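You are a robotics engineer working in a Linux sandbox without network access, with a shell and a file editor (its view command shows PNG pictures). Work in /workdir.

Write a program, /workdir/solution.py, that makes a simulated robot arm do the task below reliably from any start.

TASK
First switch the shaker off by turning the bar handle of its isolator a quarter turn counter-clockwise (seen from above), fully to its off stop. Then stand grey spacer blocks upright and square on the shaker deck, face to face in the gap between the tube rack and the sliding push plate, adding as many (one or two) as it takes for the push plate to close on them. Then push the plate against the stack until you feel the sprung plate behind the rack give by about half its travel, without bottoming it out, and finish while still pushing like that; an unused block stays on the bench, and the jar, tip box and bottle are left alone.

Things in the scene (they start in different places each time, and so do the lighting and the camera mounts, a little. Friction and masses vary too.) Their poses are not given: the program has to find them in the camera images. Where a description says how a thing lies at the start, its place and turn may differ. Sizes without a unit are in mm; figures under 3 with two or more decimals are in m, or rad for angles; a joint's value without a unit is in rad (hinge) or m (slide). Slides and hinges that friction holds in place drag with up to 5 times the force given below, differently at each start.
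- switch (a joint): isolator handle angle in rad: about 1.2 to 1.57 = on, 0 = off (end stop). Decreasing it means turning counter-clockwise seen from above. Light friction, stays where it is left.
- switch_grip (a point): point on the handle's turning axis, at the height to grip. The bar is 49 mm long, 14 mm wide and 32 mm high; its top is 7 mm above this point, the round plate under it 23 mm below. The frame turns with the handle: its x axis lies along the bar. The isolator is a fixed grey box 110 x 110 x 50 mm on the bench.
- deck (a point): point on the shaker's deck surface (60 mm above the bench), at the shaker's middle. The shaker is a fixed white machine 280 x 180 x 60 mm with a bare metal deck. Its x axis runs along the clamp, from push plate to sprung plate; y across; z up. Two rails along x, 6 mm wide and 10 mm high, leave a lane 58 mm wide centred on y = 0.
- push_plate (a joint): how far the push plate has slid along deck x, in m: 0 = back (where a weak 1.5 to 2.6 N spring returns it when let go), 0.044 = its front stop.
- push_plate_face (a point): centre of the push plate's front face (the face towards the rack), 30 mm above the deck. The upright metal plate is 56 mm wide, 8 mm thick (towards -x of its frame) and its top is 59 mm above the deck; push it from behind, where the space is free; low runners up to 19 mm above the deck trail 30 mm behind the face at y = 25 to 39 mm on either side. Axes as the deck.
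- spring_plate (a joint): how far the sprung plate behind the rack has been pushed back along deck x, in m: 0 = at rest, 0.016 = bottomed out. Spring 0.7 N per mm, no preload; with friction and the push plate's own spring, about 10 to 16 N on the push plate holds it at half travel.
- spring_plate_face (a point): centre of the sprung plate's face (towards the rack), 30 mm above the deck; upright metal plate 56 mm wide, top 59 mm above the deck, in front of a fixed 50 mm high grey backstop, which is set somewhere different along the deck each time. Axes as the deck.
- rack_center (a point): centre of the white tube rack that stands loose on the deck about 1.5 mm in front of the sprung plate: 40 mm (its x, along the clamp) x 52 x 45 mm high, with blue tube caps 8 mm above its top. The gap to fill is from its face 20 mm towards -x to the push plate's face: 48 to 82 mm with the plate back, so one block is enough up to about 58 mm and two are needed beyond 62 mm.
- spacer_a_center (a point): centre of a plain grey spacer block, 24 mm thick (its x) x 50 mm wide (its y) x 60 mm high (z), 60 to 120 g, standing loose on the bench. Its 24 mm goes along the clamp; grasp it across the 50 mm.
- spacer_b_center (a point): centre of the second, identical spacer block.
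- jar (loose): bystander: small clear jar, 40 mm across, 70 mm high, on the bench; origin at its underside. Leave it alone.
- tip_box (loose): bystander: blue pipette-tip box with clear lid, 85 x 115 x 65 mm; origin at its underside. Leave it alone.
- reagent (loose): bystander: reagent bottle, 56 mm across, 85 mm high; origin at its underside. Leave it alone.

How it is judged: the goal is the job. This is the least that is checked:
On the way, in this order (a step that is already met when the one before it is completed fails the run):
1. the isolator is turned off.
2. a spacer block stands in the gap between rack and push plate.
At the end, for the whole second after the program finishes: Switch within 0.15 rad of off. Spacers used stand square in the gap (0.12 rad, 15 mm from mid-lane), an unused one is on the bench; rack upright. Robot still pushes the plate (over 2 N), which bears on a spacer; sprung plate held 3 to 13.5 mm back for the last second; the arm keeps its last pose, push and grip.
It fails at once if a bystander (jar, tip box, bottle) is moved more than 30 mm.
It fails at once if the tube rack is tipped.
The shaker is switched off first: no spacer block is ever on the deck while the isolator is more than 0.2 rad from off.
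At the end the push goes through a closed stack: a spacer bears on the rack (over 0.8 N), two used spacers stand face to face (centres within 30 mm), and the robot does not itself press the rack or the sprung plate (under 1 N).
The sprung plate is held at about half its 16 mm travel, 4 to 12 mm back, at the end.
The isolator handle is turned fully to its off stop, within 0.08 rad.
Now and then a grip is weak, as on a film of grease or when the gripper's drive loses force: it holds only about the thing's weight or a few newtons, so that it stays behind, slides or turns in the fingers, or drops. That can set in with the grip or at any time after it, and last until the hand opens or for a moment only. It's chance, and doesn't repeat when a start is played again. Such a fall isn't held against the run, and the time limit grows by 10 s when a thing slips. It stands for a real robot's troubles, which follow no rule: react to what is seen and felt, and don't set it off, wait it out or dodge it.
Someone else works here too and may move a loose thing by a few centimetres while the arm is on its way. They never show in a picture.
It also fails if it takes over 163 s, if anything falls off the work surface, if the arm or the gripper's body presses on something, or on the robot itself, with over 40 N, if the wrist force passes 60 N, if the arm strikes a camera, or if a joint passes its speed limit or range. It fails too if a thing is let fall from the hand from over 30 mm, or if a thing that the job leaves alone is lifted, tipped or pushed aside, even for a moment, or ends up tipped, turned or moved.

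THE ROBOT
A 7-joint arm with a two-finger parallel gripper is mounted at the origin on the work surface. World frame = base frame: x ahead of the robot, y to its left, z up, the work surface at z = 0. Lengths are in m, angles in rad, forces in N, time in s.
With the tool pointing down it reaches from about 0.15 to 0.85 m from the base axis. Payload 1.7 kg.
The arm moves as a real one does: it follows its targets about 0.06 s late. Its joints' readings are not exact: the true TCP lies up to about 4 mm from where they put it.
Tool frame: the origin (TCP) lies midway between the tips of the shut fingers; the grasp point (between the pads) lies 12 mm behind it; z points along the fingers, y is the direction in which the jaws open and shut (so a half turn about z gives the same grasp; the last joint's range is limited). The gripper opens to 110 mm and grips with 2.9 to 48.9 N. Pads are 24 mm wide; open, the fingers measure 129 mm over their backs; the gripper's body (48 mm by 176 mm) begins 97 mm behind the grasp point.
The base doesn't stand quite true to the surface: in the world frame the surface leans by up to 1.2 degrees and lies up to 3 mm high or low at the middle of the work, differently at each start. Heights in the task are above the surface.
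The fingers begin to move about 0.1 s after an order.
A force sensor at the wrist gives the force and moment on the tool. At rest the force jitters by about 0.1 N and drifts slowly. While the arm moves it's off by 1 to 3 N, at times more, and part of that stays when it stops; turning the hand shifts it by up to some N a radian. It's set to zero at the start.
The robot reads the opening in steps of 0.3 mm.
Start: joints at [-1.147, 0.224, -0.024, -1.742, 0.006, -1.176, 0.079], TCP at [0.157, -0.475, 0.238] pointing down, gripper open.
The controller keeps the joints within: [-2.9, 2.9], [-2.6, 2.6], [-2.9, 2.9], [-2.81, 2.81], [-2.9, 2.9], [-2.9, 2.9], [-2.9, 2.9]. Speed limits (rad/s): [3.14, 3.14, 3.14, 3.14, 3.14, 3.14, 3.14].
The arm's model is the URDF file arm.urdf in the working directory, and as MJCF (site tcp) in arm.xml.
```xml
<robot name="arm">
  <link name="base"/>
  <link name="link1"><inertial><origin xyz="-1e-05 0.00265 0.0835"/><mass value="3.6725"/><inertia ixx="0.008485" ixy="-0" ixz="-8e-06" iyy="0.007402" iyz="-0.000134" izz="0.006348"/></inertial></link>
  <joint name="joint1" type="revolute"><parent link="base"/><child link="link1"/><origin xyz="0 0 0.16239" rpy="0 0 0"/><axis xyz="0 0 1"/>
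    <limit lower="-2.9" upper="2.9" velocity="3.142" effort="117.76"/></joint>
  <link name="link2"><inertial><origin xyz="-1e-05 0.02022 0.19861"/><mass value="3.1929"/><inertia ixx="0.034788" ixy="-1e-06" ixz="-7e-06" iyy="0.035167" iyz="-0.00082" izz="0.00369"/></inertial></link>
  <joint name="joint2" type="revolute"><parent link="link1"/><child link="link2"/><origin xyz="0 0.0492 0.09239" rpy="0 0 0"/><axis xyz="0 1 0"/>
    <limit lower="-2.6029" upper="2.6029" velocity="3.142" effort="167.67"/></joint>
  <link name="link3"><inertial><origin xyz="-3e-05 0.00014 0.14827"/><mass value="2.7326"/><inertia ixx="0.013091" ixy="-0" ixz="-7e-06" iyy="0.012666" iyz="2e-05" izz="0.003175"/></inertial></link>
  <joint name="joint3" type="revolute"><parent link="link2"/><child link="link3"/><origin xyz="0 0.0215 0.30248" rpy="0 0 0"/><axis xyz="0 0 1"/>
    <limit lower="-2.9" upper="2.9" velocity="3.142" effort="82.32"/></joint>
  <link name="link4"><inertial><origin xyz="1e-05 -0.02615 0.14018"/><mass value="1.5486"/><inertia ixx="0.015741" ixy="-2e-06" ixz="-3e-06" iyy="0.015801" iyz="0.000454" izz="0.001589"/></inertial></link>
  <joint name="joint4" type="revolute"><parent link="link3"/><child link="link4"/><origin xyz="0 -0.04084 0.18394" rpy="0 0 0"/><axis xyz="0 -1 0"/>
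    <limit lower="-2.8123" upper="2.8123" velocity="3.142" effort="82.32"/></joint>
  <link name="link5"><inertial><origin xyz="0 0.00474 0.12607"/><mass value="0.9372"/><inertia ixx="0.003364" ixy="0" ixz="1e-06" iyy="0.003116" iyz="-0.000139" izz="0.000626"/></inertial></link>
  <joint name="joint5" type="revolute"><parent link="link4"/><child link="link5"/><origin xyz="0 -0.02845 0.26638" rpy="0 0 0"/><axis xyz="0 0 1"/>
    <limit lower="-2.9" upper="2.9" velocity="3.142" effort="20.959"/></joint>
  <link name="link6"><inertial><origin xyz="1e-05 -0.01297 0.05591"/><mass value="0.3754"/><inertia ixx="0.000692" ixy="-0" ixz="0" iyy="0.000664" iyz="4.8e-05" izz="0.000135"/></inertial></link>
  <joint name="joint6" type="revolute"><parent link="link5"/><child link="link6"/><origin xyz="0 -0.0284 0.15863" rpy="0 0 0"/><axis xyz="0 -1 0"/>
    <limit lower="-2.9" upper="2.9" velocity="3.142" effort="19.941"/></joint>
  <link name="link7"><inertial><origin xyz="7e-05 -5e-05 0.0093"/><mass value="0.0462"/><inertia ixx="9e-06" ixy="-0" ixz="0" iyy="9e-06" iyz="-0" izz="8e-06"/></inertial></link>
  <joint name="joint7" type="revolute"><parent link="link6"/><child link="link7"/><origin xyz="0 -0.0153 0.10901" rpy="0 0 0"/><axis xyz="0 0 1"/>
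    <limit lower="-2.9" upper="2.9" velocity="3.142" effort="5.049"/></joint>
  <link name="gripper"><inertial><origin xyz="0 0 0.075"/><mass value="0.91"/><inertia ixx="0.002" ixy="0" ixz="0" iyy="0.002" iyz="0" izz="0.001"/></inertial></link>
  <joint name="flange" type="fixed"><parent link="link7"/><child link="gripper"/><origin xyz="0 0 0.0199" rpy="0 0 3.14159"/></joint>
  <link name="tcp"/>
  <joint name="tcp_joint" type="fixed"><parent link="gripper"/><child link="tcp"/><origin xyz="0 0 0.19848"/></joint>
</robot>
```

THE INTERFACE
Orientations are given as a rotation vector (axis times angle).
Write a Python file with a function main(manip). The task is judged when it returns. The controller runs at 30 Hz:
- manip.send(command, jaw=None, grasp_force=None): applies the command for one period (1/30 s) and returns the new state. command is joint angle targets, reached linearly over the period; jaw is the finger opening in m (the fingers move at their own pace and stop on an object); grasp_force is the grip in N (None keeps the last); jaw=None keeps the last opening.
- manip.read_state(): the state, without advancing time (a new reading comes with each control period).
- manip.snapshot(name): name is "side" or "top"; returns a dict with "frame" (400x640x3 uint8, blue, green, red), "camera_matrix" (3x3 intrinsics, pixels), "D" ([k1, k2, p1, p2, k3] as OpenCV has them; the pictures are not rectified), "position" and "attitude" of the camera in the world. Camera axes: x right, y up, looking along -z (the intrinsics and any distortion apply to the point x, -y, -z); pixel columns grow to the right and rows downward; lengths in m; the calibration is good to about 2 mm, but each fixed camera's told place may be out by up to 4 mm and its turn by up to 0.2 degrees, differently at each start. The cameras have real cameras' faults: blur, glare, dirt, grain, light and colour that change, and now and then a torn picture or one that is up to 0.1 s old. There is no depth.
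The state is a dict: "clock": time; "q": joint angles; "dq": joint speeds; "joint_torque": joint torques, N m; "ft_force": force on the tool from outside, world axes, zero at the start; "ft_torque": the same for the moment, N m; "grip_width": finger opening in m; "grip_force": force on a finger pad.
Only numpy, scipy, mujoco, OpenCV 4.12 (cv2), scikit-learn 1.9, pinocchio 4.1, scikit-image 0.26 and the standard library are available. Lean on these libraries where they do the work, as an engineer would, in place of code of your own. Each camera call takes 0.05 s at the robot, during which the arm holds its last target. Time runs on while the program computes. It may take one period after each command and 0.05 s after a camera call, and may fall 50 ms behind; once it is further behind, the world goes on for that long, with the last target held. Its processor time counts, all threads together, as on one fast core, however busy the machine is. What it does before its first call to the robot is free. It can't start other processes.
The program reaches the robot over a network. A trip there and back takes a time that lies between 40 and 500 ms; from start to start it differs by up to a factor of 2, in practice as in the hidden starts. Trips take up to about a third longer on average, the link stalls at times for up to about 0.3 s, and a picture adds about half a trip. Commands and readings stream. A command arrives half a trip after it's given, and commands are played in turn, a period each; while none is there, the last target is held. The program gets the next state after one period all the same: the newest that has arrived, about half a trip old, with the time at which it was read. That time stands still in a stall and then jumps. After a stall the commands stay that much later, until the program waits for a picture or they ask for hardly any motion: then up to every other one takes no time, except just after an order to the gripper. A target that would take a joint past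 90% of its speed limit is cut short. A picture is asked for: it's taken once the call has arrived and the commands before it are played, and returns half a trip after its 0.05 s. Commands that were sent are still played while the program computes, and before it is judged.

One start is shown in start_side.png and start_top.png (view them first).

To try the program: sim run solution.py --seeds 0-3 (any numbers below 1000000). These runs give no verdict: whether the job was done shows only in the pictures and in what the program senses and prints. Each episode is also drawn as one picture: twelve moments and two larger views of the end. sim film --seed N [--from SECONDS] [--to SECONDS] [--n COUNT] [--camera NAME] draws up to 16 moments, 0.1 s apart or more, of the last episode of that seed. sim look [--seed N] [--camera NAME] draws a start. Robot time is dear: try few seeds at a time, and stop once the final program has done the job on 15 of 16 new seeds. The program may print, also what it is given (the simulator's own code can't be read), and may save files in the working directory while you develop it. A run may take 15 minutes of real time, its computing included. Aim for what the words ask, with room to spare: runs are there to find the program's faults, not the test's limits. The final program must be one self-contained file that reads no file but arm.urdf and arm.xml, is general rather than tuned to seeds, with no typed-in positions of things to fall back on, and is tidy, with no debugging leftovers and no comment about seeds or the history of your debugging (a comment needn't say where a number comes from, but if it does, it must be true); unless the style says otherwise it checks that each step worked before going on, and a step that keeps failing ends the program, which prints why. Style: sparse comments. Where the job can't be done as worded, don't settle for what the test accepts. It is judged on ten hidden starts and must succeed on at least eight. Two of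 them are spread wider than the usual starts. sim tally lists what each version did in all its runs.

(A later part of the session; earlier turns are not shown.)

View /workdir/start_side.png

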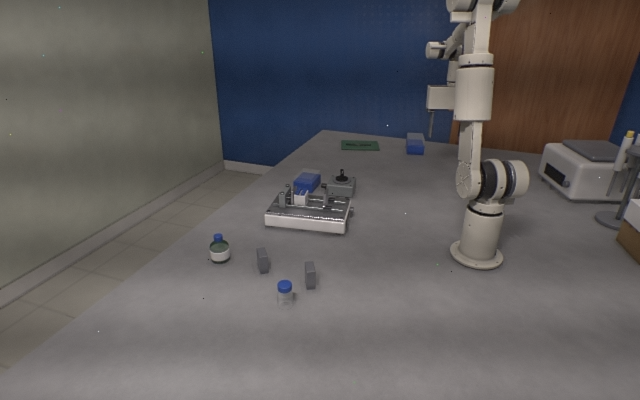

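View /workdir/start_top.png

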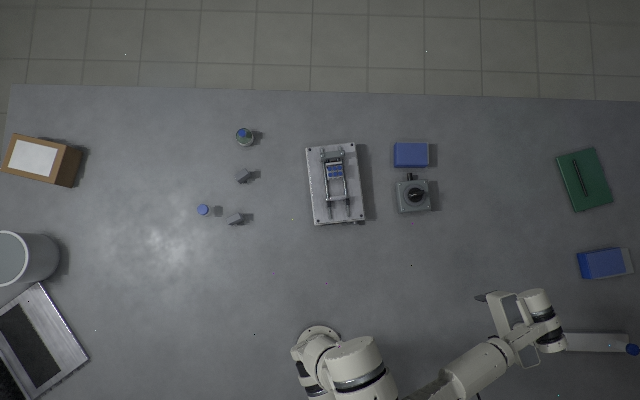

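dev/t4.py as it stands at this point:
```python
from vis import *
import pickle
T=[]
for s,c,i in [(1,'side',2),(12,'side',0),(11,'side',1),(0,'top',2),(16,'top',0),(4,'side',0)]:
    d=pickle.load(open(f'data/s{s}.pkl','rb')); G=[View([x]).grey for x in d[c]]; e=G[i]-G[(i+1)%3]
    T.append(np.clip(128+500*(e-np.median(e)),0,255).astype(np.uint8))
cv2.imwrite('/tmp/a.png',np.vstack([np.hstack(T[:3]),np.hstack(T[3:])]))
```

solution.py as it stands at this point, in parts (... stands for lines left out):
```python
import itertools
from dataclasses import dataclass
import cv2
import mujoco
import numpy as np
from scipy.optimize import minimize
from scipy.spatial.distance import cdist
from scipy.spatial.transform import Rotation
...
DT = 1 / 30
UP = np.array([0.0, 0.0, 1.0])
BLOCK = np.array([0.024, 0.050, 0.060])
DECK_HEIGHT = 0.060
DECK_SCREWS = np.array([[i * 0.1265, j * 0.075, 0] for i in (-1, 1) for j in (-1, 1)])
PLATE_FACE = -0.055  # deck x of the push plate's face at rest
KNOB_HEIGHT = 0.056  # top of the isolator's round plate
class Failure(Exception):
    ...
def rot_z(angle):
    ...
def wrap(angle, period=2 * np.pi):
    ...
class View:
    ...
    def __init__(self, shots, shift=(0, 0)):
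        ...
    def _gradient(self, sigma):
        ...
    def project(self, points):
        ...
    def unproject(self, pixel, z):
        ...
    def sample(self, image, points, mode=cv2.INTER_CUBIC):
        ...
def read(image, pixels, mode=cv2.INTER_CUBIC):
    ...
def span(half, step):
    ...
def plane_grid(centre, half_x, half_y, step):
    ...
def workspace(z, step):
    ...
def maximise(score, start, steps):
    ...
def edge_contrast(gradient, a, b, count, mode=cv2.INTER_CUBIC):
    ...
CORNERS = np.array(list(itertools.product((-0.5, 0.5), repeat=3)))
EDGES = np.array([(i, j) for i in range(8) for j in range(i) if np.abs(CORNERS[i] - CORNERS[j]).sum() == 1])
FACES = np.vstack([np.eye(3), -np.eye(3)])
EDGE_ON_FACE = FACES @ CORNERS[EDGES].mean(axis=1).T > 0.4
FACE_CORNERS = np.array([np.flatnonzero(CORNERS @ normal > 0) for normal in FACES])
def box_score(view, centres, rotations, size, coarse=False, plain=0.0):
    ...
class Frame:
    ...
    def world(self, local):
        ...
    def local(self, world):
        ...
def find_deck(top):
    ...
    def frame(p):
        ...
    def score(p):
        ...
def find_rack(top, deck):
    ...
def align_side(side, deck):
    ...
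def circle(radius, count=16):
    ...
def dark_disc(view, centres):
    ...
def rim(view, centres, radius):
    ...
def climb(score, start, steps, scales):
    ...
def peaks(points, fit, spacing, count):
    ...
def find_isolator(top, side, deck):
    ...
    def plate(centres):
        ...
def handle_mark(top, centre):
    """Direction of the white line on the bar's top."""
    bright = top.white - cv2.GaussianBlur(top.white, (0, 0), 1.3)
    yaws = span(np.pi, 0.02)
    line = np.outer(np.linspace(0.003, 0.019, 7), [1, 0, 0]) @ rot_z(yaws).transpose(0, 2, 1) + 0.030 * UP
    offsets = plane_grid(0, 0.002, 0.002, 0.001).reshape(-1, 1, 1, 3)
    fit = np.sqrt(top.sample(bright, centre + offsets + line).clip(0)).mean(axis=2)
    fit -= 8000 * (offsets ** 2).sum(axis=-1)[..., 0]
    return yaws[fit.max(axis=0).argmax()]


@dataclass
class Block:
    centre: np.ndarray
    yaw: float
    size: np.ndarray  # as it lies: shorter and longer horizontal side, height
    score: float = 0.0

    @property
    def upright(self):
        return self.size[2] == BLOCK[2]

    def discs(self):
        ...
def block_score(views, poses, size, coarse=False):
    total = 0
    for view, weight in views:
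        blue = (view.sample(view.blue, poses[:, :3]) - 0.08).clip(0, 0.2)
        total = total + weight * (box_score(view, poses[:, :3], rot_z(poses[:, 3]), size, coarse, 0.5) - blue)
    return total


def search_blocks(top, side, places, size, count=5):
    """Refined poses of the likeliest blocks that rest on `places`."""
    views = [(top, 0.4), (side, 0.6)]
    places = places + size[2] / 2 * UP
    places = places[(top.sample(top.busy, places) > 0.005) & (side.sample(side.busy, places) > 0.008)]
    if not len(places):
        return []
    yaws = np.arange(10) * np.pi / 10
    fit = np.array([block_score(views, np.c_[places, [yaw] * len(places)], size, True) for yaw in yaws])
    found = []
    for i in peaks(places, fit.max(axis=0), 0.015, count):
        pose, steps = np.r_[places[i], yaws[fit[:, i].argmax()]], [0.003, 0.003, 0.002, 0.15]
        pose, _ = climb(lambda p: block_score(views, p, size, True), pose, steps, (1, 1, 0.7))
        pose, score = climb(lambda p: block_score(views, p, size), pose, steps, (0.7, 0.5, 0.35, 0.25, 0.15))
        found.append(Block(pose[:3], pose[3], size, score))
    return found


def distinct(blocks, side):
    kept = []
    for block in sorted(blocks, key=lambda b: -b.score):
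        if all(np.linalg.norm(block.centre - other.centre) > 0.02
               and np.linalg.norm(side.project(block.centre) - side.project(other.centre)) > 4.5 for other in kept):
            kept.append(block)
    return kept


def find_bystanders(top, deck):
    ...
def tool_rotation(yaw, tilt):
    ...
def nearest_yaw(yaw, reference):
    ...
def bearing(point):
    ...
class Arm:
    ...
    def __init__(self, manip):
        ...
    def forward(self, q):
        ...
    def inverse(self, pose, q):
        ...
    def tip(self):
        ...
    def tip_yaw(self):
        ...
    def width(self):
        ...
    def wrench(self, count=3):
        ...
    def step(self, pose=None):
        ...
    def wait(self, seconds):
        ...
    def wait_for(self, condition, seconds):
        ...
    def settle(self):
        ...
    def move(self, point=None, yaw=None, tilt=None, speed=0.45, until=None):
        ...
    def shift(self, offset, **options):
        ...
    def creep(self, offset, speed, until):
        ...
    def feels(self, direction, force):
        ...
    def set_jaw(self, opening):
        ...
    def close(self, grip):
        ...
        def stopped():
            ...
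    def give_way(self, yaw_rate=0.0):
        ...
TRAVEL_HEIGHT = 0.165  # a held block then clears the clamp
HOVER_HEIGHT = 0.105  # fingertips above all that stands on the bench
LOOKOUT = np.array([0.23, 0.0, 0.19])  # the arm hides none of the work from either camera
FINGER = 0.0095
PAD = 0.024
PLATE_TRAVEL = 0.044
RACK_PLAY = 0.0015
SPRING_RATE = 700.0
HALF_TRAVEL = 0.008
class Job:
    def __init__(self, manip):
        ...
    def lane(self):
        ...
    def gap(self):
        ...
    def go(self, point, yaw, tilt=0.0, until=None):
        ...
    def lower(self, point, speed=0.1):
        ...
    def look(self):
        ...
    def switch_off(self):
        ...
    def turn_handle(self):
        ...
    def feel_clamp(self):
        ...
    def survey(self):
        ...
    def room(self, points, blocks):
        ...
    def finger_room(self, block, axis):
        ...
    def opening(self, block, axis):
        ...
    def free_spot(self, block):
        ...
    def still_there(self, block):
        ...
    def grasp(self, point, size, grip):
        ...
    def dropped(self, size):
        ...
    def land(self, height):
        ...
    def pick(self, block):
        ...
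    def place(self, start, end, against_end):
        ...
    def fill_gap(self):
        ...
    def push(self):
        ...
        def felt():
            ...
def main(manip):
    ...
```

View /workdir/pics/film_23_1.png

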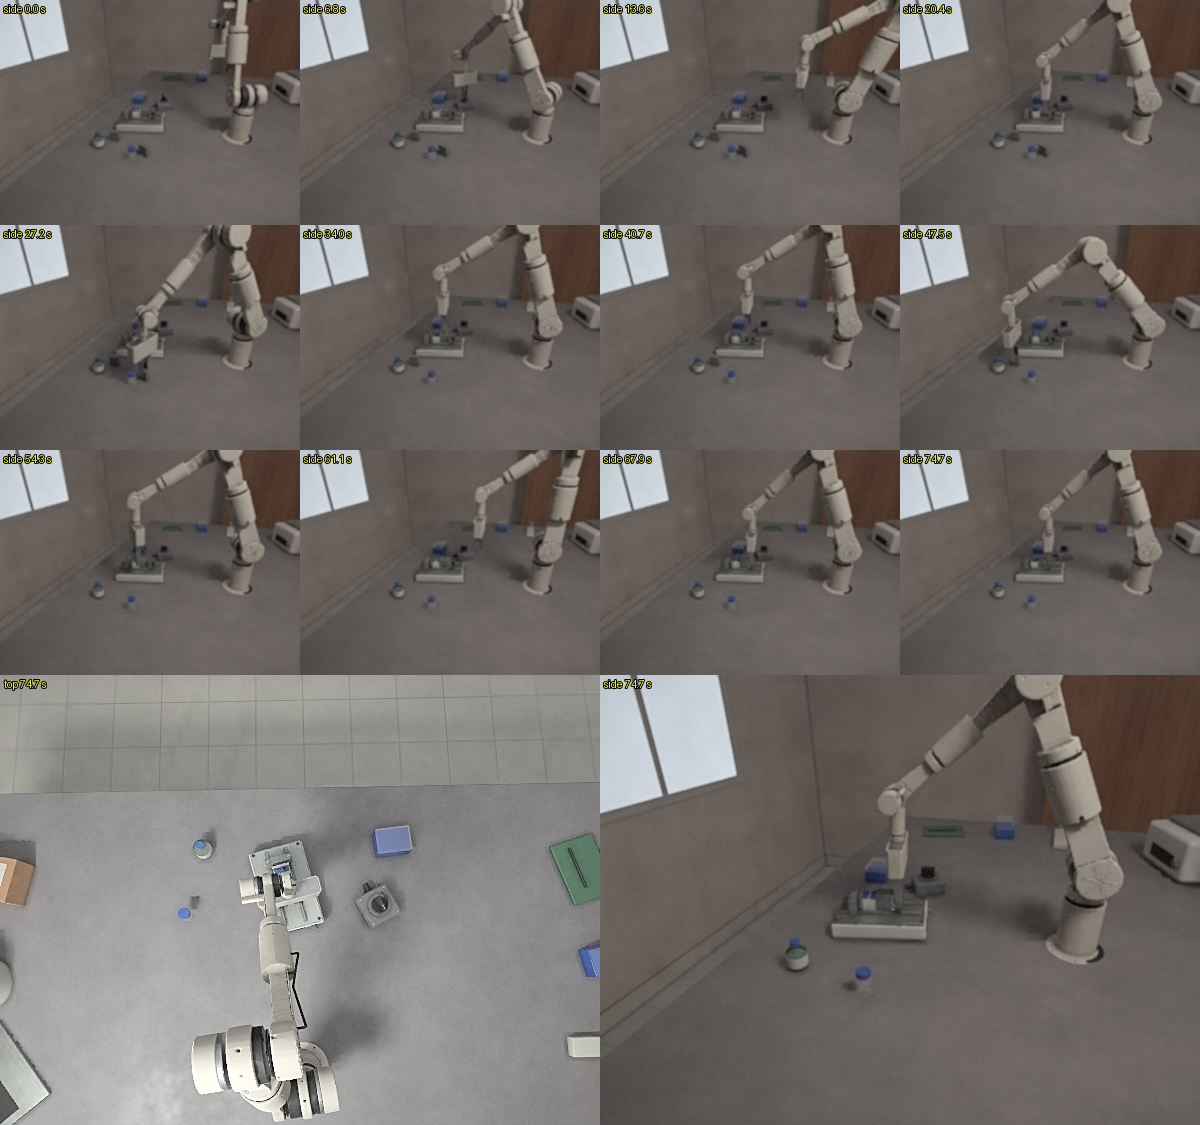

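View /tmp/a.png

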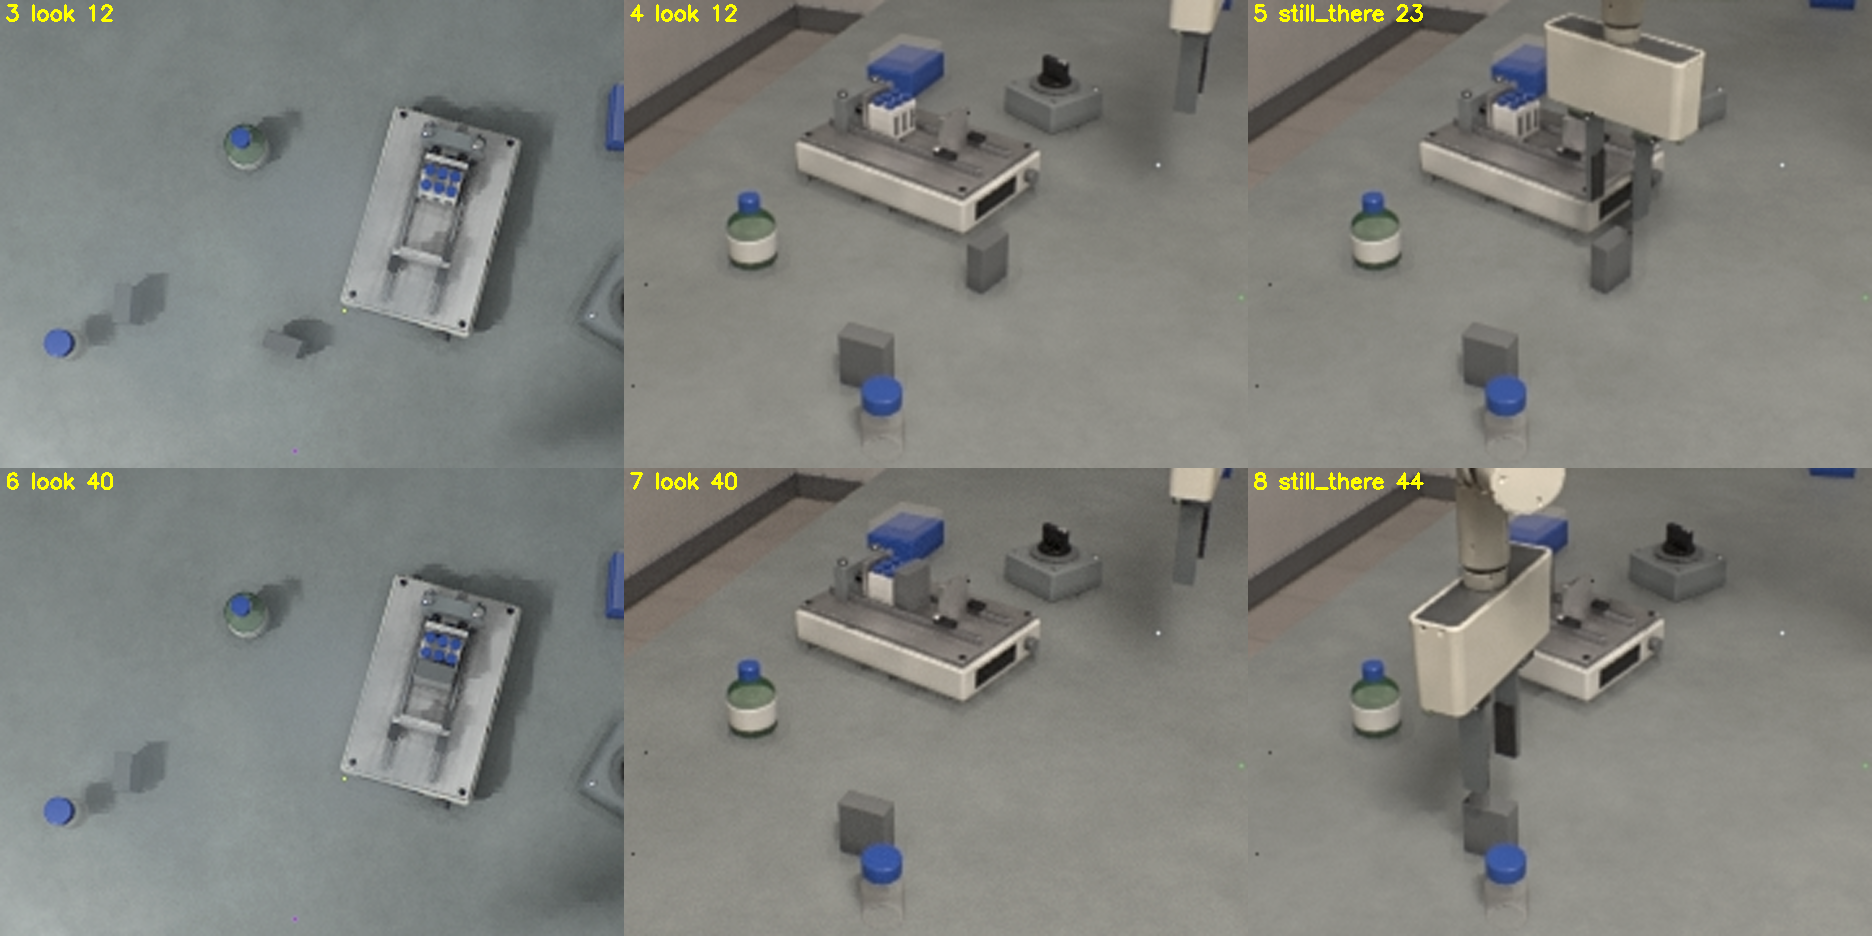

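```bash
cd /workdir; python - <<'E'
s=open('solution.py').read()
a=s.index("def search_blocks"); b=s.index("def distinct")
s=s[:a]+'''def refine_block(views, pose, size):
    steps = [0.003, 0.003, 0.002, 0.15]
    pose, _ = climb(lambda p: block_score(views, p, size, True), pose, steps, (1, 0.7))
    pose, score = climb(lambda p: block_score(views, p, size), pose, steps, (0.7, 0.7, 0.5, 0.35, 0.25, 0.15))
    return Block(pose[:3], pose[3], size, score)


def search_blocks(views, places, size, count, without=()):
    """The likeliest blocks resting on `places`; what the pictures `without` show as well counts for less."""
    if not len(places):
        return []
    places = places + size[2] / 2 * UP
    yaws = np.arange(10) * np.pi / 10
    poses = np.c_[np.tile(places, (len(yaws), 1)), np.repeat(yaws, len(places))]
    fit = block_score(views, poses, size, True) - 0.5 * np.clip(block_score(without, poses, size, True), 0, 1)
    blocks = [refine_block(views, poses[i], size) for i in peaks(poses[:, :3], fit, 0.012, count)]
    for block in blocks:
        block.score -= 0.5 * np.clip(block_score(without, block.pose[None], size), 0, 1).item()
    return blocks


def change(view, earlier):
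    """Local difference between two pictures, without exposure, flicker bands and soft shadows."""
    difference = view.grey - earlier.grey
    difference -= np.median(difference, axis=1, keepdims=True)
    detail = cv2.GaussianBlur(difference, (0, 0), 1.5) - cv2.GaussianBlur(difference, (0, 0), 10)
    return cv2.GaussianBlur(np.abs(detail), (0, 0), 4)


'''+s[b:]
s=s.replace('''    @property
    def upright(self):''','''    @property
    def pose(self):
        return np.r_[self.centre, self.yaw]

    @property
    def upright(self):''')
open('solution.py','w').write(s)
E
cat > dev/t5.py <<'E'
import sys; sys.path.insert(0,'.')
from solution import *
import pickle,time
np.set_printoptions(precision=3,suppress=True,legacy='1.25')
for s in range(20):
    d=pickle.load(open(f'data/s{s}.pkl','rb')); top=View(d['top'][1:]); side=View(d['side'][2:])
    j=Job.__new__(Job); j.deck=deck=find_deck(top); side.shift=align_side(side,deck); j.isolator,mark=find_isolator(top,side,deck); j.bystanders=find_bystanders(top,deck)
    t=time.time();P=workspace(0,.005).reshape(-1,3); P=P[j.room(P,[])>.008]; P=P[side.sample(side.busy,P+.03*UP)>.008]; n=len(P)
    bl=distinct(search_blocks([(top,.4),(side,.6)],P,BLOCK,6),side)
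    bg=lambda v,c: np.median(v.sample(v.grey,c*[1,1,0]+circle(.06,32)))
    print(s,n,'%.2f'%(time.time()-t),[(round(float(b.score),2),int(1000*top.sample(top.busy,b.centre[None])[0]),int(1000*side.sample(side.busy,b.centre[None])[0]),round(float(top.sample(top.grey,b.centre[None]+.03*UP)[0]-bg(top,b.centre)),2),round(float(side.sample(side.grey,b.centre[None])[0]-bg(side,b.centre)),2)) for b in bl[:4]])
for s in (0,1):
    log,shots=pickle.load(open(f'data/r{s}.pkl','rb')); L=[x[3] for x in shots if x[0]=='look']
    top=View([x[3] for x in shots[:2]]); deck=find_deck(top); sh=align_side(View([shots[2][3]]),deck)
    ref=[(View(L[:1]),.4),(View(L[1:2],sh),.6)]
    for k in (2,4):
        V=[(View(L[k:k+1]),.4),(View(L[k+1:k+2],sh),.6)]; C=[change(v[0],r[0]) for v,r in zip(V,ref)]
        P=deck.world(plane_grid(0,.135,.085,.004).reshape(-1,3)); c=[v[0].sample(m,P+.03*UP) for v,m in zip(V,C)]; print([np.percentile(x,[50,90,100]) for x in c]); P=P[(c[0]>.02)&(c[1]>.02)]
        for size in (BLOCK,BLOCK[[0,2,1]],BLOCK[[1,2,0]]):
            print(s,k,len(P),size,[(deck.local(b.centre),round(wrap(b.yaw-deck.yaw,np.pi),2),round(float(b.score),2)) for b in distinct(search_blocks(V,P,size,4,ref),V[1][0])])
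E
python dev/t5.py
```

```text
0 9462 0.91 [(0.46, 23, 23, -0.16, -0.36), (0.39, 21, 19, -0.08, -0.43), (0.27, 13, 17, -0.01, -0.02)]
1 12117 1.35 [(0.45, 26, 25, -0.04, -0.69), (0.38, 24, 25, -0.04, -0.39), (0.3, 31, 34, -0.45, 0.54), (0.25, 22, 21, -0.1, -0.05)]
2 9383 1.24 [(0.46, 26, 22, -0.03, -0.26), (0.45, 26, 27, -0.11, -0.19), (0.22, 15, 8, 0.01, 0.12), (0.21, 36, 26, -0.75, -0.61)]
3 10430 1.04 [(0.5, 26, 22, -0.1, -0.78), (0.49, 28, 19, -0.12, -0.83), (0.28, 34, 35, -0.54, 0.54), (0.24, 36, 32, -0.54, -0.56)]
4 17302 1.76 [(0.51, 26, 29, -0.21, -0.31), (0.47, 27, 27, -0.17, -0.67), (0.25, 17, 29, -0.03, -0.74), (0.24, 24, 19, -0.27, 0.03)]
5 8870 0.77 [(0.44, 24, 18, -0.08, -0.29), (0.42, 25, 22, -0.12, -0.37), (0.26, 16, 15, 0.08, 0.13), (0.2, 10, 20, 0.03, -0.02)]
6 13066 1.26 [(0.47, 26, 29, -0.18, -0.69), (0.42, 27, 26, -0.14, -0.55), (0.28, 27, 24, -0.37, 0.25), (0.24, 23, 30, -0.21, -0.01)]
7 10314 1.01 [(0.52, 28, 27, -0.18, -0.7), (0.51, 30, 21, -0.18, -0.83), (0.25, 22, 26, -0.05, -0.85), (0.24, 33, 20, -0.56, -0.01)]
8 13008 1.26 [(0.42, 31, 31, -0.05, -0.41), (0.41, 27, 29, -0.08, -0.53), (0.28, 30, 26, -0.38, -0.03), (0.27, 19, 22, 0.02, 0.1)]
9 7752 0.76 [(0.42, 26, 21, -0.07, -0.25), (0.42, 22, 21, -0.04, -0.33), (0.29, 33, 23, -0.49, -0.06), (0.26, 13, 17, 0.02, 0.09)]
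10 12658 1.35 [(0.47, 28, 21, -0.14, -0.24), (0.4, 28, 16, -0.14, -0.16), (0.22, 25, 32, -0.28, -0.2), (0.22, 14, 28, -0.03, 0.07)]
11 20693 2.30 [(0.43, 18, 28, -0.14, -0.47), (0.4, 24, 32, -0.16, -0.65), (0.24, 16, 8, -0.11, 0.08), (0.24, 8, 12, -0.01, 0.06)]
12 18244 1.80 [(0.53, 28, 22, -0.14, -0.85), (0.48, 27, 28, -0.12, -0.93), (0.32, 25, 25, -0.32, -1.01), (0.27, 26, 31, -0.35, -1.06)]
13 8539 0.91 [(0.53, 25, 29, -0.1, -0.61), (0.37, 22, 29, -0.08, -0.58), (0.27, 13, 19, 0.03, 0.16), (0.18, 28, 34, -0.39, -0.03)]
14 11277 1.08 [(0.47, 26, 22, -0.08, -0.72), (0.42, 25, 30, -0.07, -0.82), (0.3, 34, 32, -0.54, -0.6), (0.28, 31, 31, -0.46, -0.23)]
15 10255 0.98 [(0.42, 21, 25, -0.08, -0.88), (0.42, 28, 27, -0.02, -0.91), (0.27, 8, 16, 0.04, 0.08), (0.26, 11, 18, -0.01, 0.48)]
16 10134 1.00 [(0.47, 27, 20, -0.2, -0.77), (0.43, 28, 32, -0.11, -0.77), (0.29, 30, 24, -0.45, -0.03), (0.25, 31, 28, -0.54, 0.0)]
17 12540 1.48 [(0.48, 26, 26, -0.16, -0.38), (0.43, 26, 24, -0.19, -0.32), (0.26, 32, 28, -0.48, -0.31)]
18 12941 1.43 [(0.41, 28, 29, 0.02, -0.23), (0.41, 26, 21, 0.02, -0.66), (0.25, 16, 33, -0.08, 0.05), (0.21, 10, 10, 0.03, 0.01)]
19 11486 1.05 [(0.48, 27, 24, -0.13, -0.88), (0.43, 25, 26, -0.1, -0.57), (0.28, 21, 18, 0.03, 0.15)]
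[array([0.012, 0.064, 0.174]), array([0.019, 0.099, 0.168])]
0 2 943 [0.024 0.05  0.06 ] [(array([ 0.006, -0.001,  0.029]), 0.03, 0.39)]
0 2 943 [0.024 0.06  0.05 ] [(array([ 0.011, -0.007,  0.027]), 0.08, 0.34)]
0 2 943 [0.05  0.06  0.024] [(array([ 0.039, -0.062,  0.012]), -1.49, 0.19), (array([ 0.037, -0.034,  0.017]), 0.69, 0.18), (array([0.003, 0.005, 0.011]), -0.01, 0.17)]
[array([0.012, 0.065, 0.176]), array([0.02 , 0.099, 0.168])]
0 4 942 [0.024 0.05  0.06 ] [(array([ 0.006, -0.001,  0.029]), 0.02, 0.38)]
0 4 942 [0.024 0.06  0.05 ] [(array([ 0.01 , -0.003,  0.031]), 0.02, 0.36)]
0 4 942 [0.05  0.06  0.024] [(array([ 0.041, -0.062,  0.01 ]), -1.49, 0.2), (array([0.009, 0.005, 0.01 ]), 0.05, 0.18), (array([ 0.039, -0.033,  0.015]), 0.86, 0.16)]
[array([0.011, 0.07 , 0.119]), array([0.009, 0.073, 0.131])]
1 2 811 [0.024 0.05  0.06 ] [(array([-0.009, -0.   ,  0.027]), -0.02, 0.4), (array([ 0.004, -0.061,  0.027]), 0.06, 0.19)]
1 2 811 [0.024 0.06  0.05 ] [(array([-0.009,  0.001,  0.031]), 0.02, 0.35)]
1 2 811 [0.05  0.06  0.024] [(array([ 0.009, -0.001,  0.009]), -1.51, 0.3), (array([ 0.012, -0.062,  0.014]), -1.57, 0.18), (array([-0.023, -0.   ,  0.014]), -1.52, 0.18)]
[array([0.018, 0.082, 0.147]), array([0.012, 0.085, 0.125])]
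1 4 1062 [0.024 0.05  0.06 ] [(array([-0.009, -0.002,  0.025]), -0.03, 0.41), (array([-0.034, -0.001,  0.028]), 0.0, 0.28), (array([0.005, 0.012, 0.031]), -1.51, 0.25)]
1 4 1062 [0.024 0.06  0.05 ] [(array([-0.009,  0.004,  0.032]), 0.01, 0.39), (array([-0.04 , -0.004,  0.032]), 0.03, 0.25), (array([-0.014,  0.059,  0.028]), 0.17, 0.19)]
1 4 1062 [0.05  0.06  0.024] [(array([ 0.007, -0.   ,  0.01 ]), -1.55, 0.28), (array([-0.021,  0.005,  0.016]), 0.06, 0.25), (array([-0.017, -0.064,  0.013]), -1.51, 0.2)]
```

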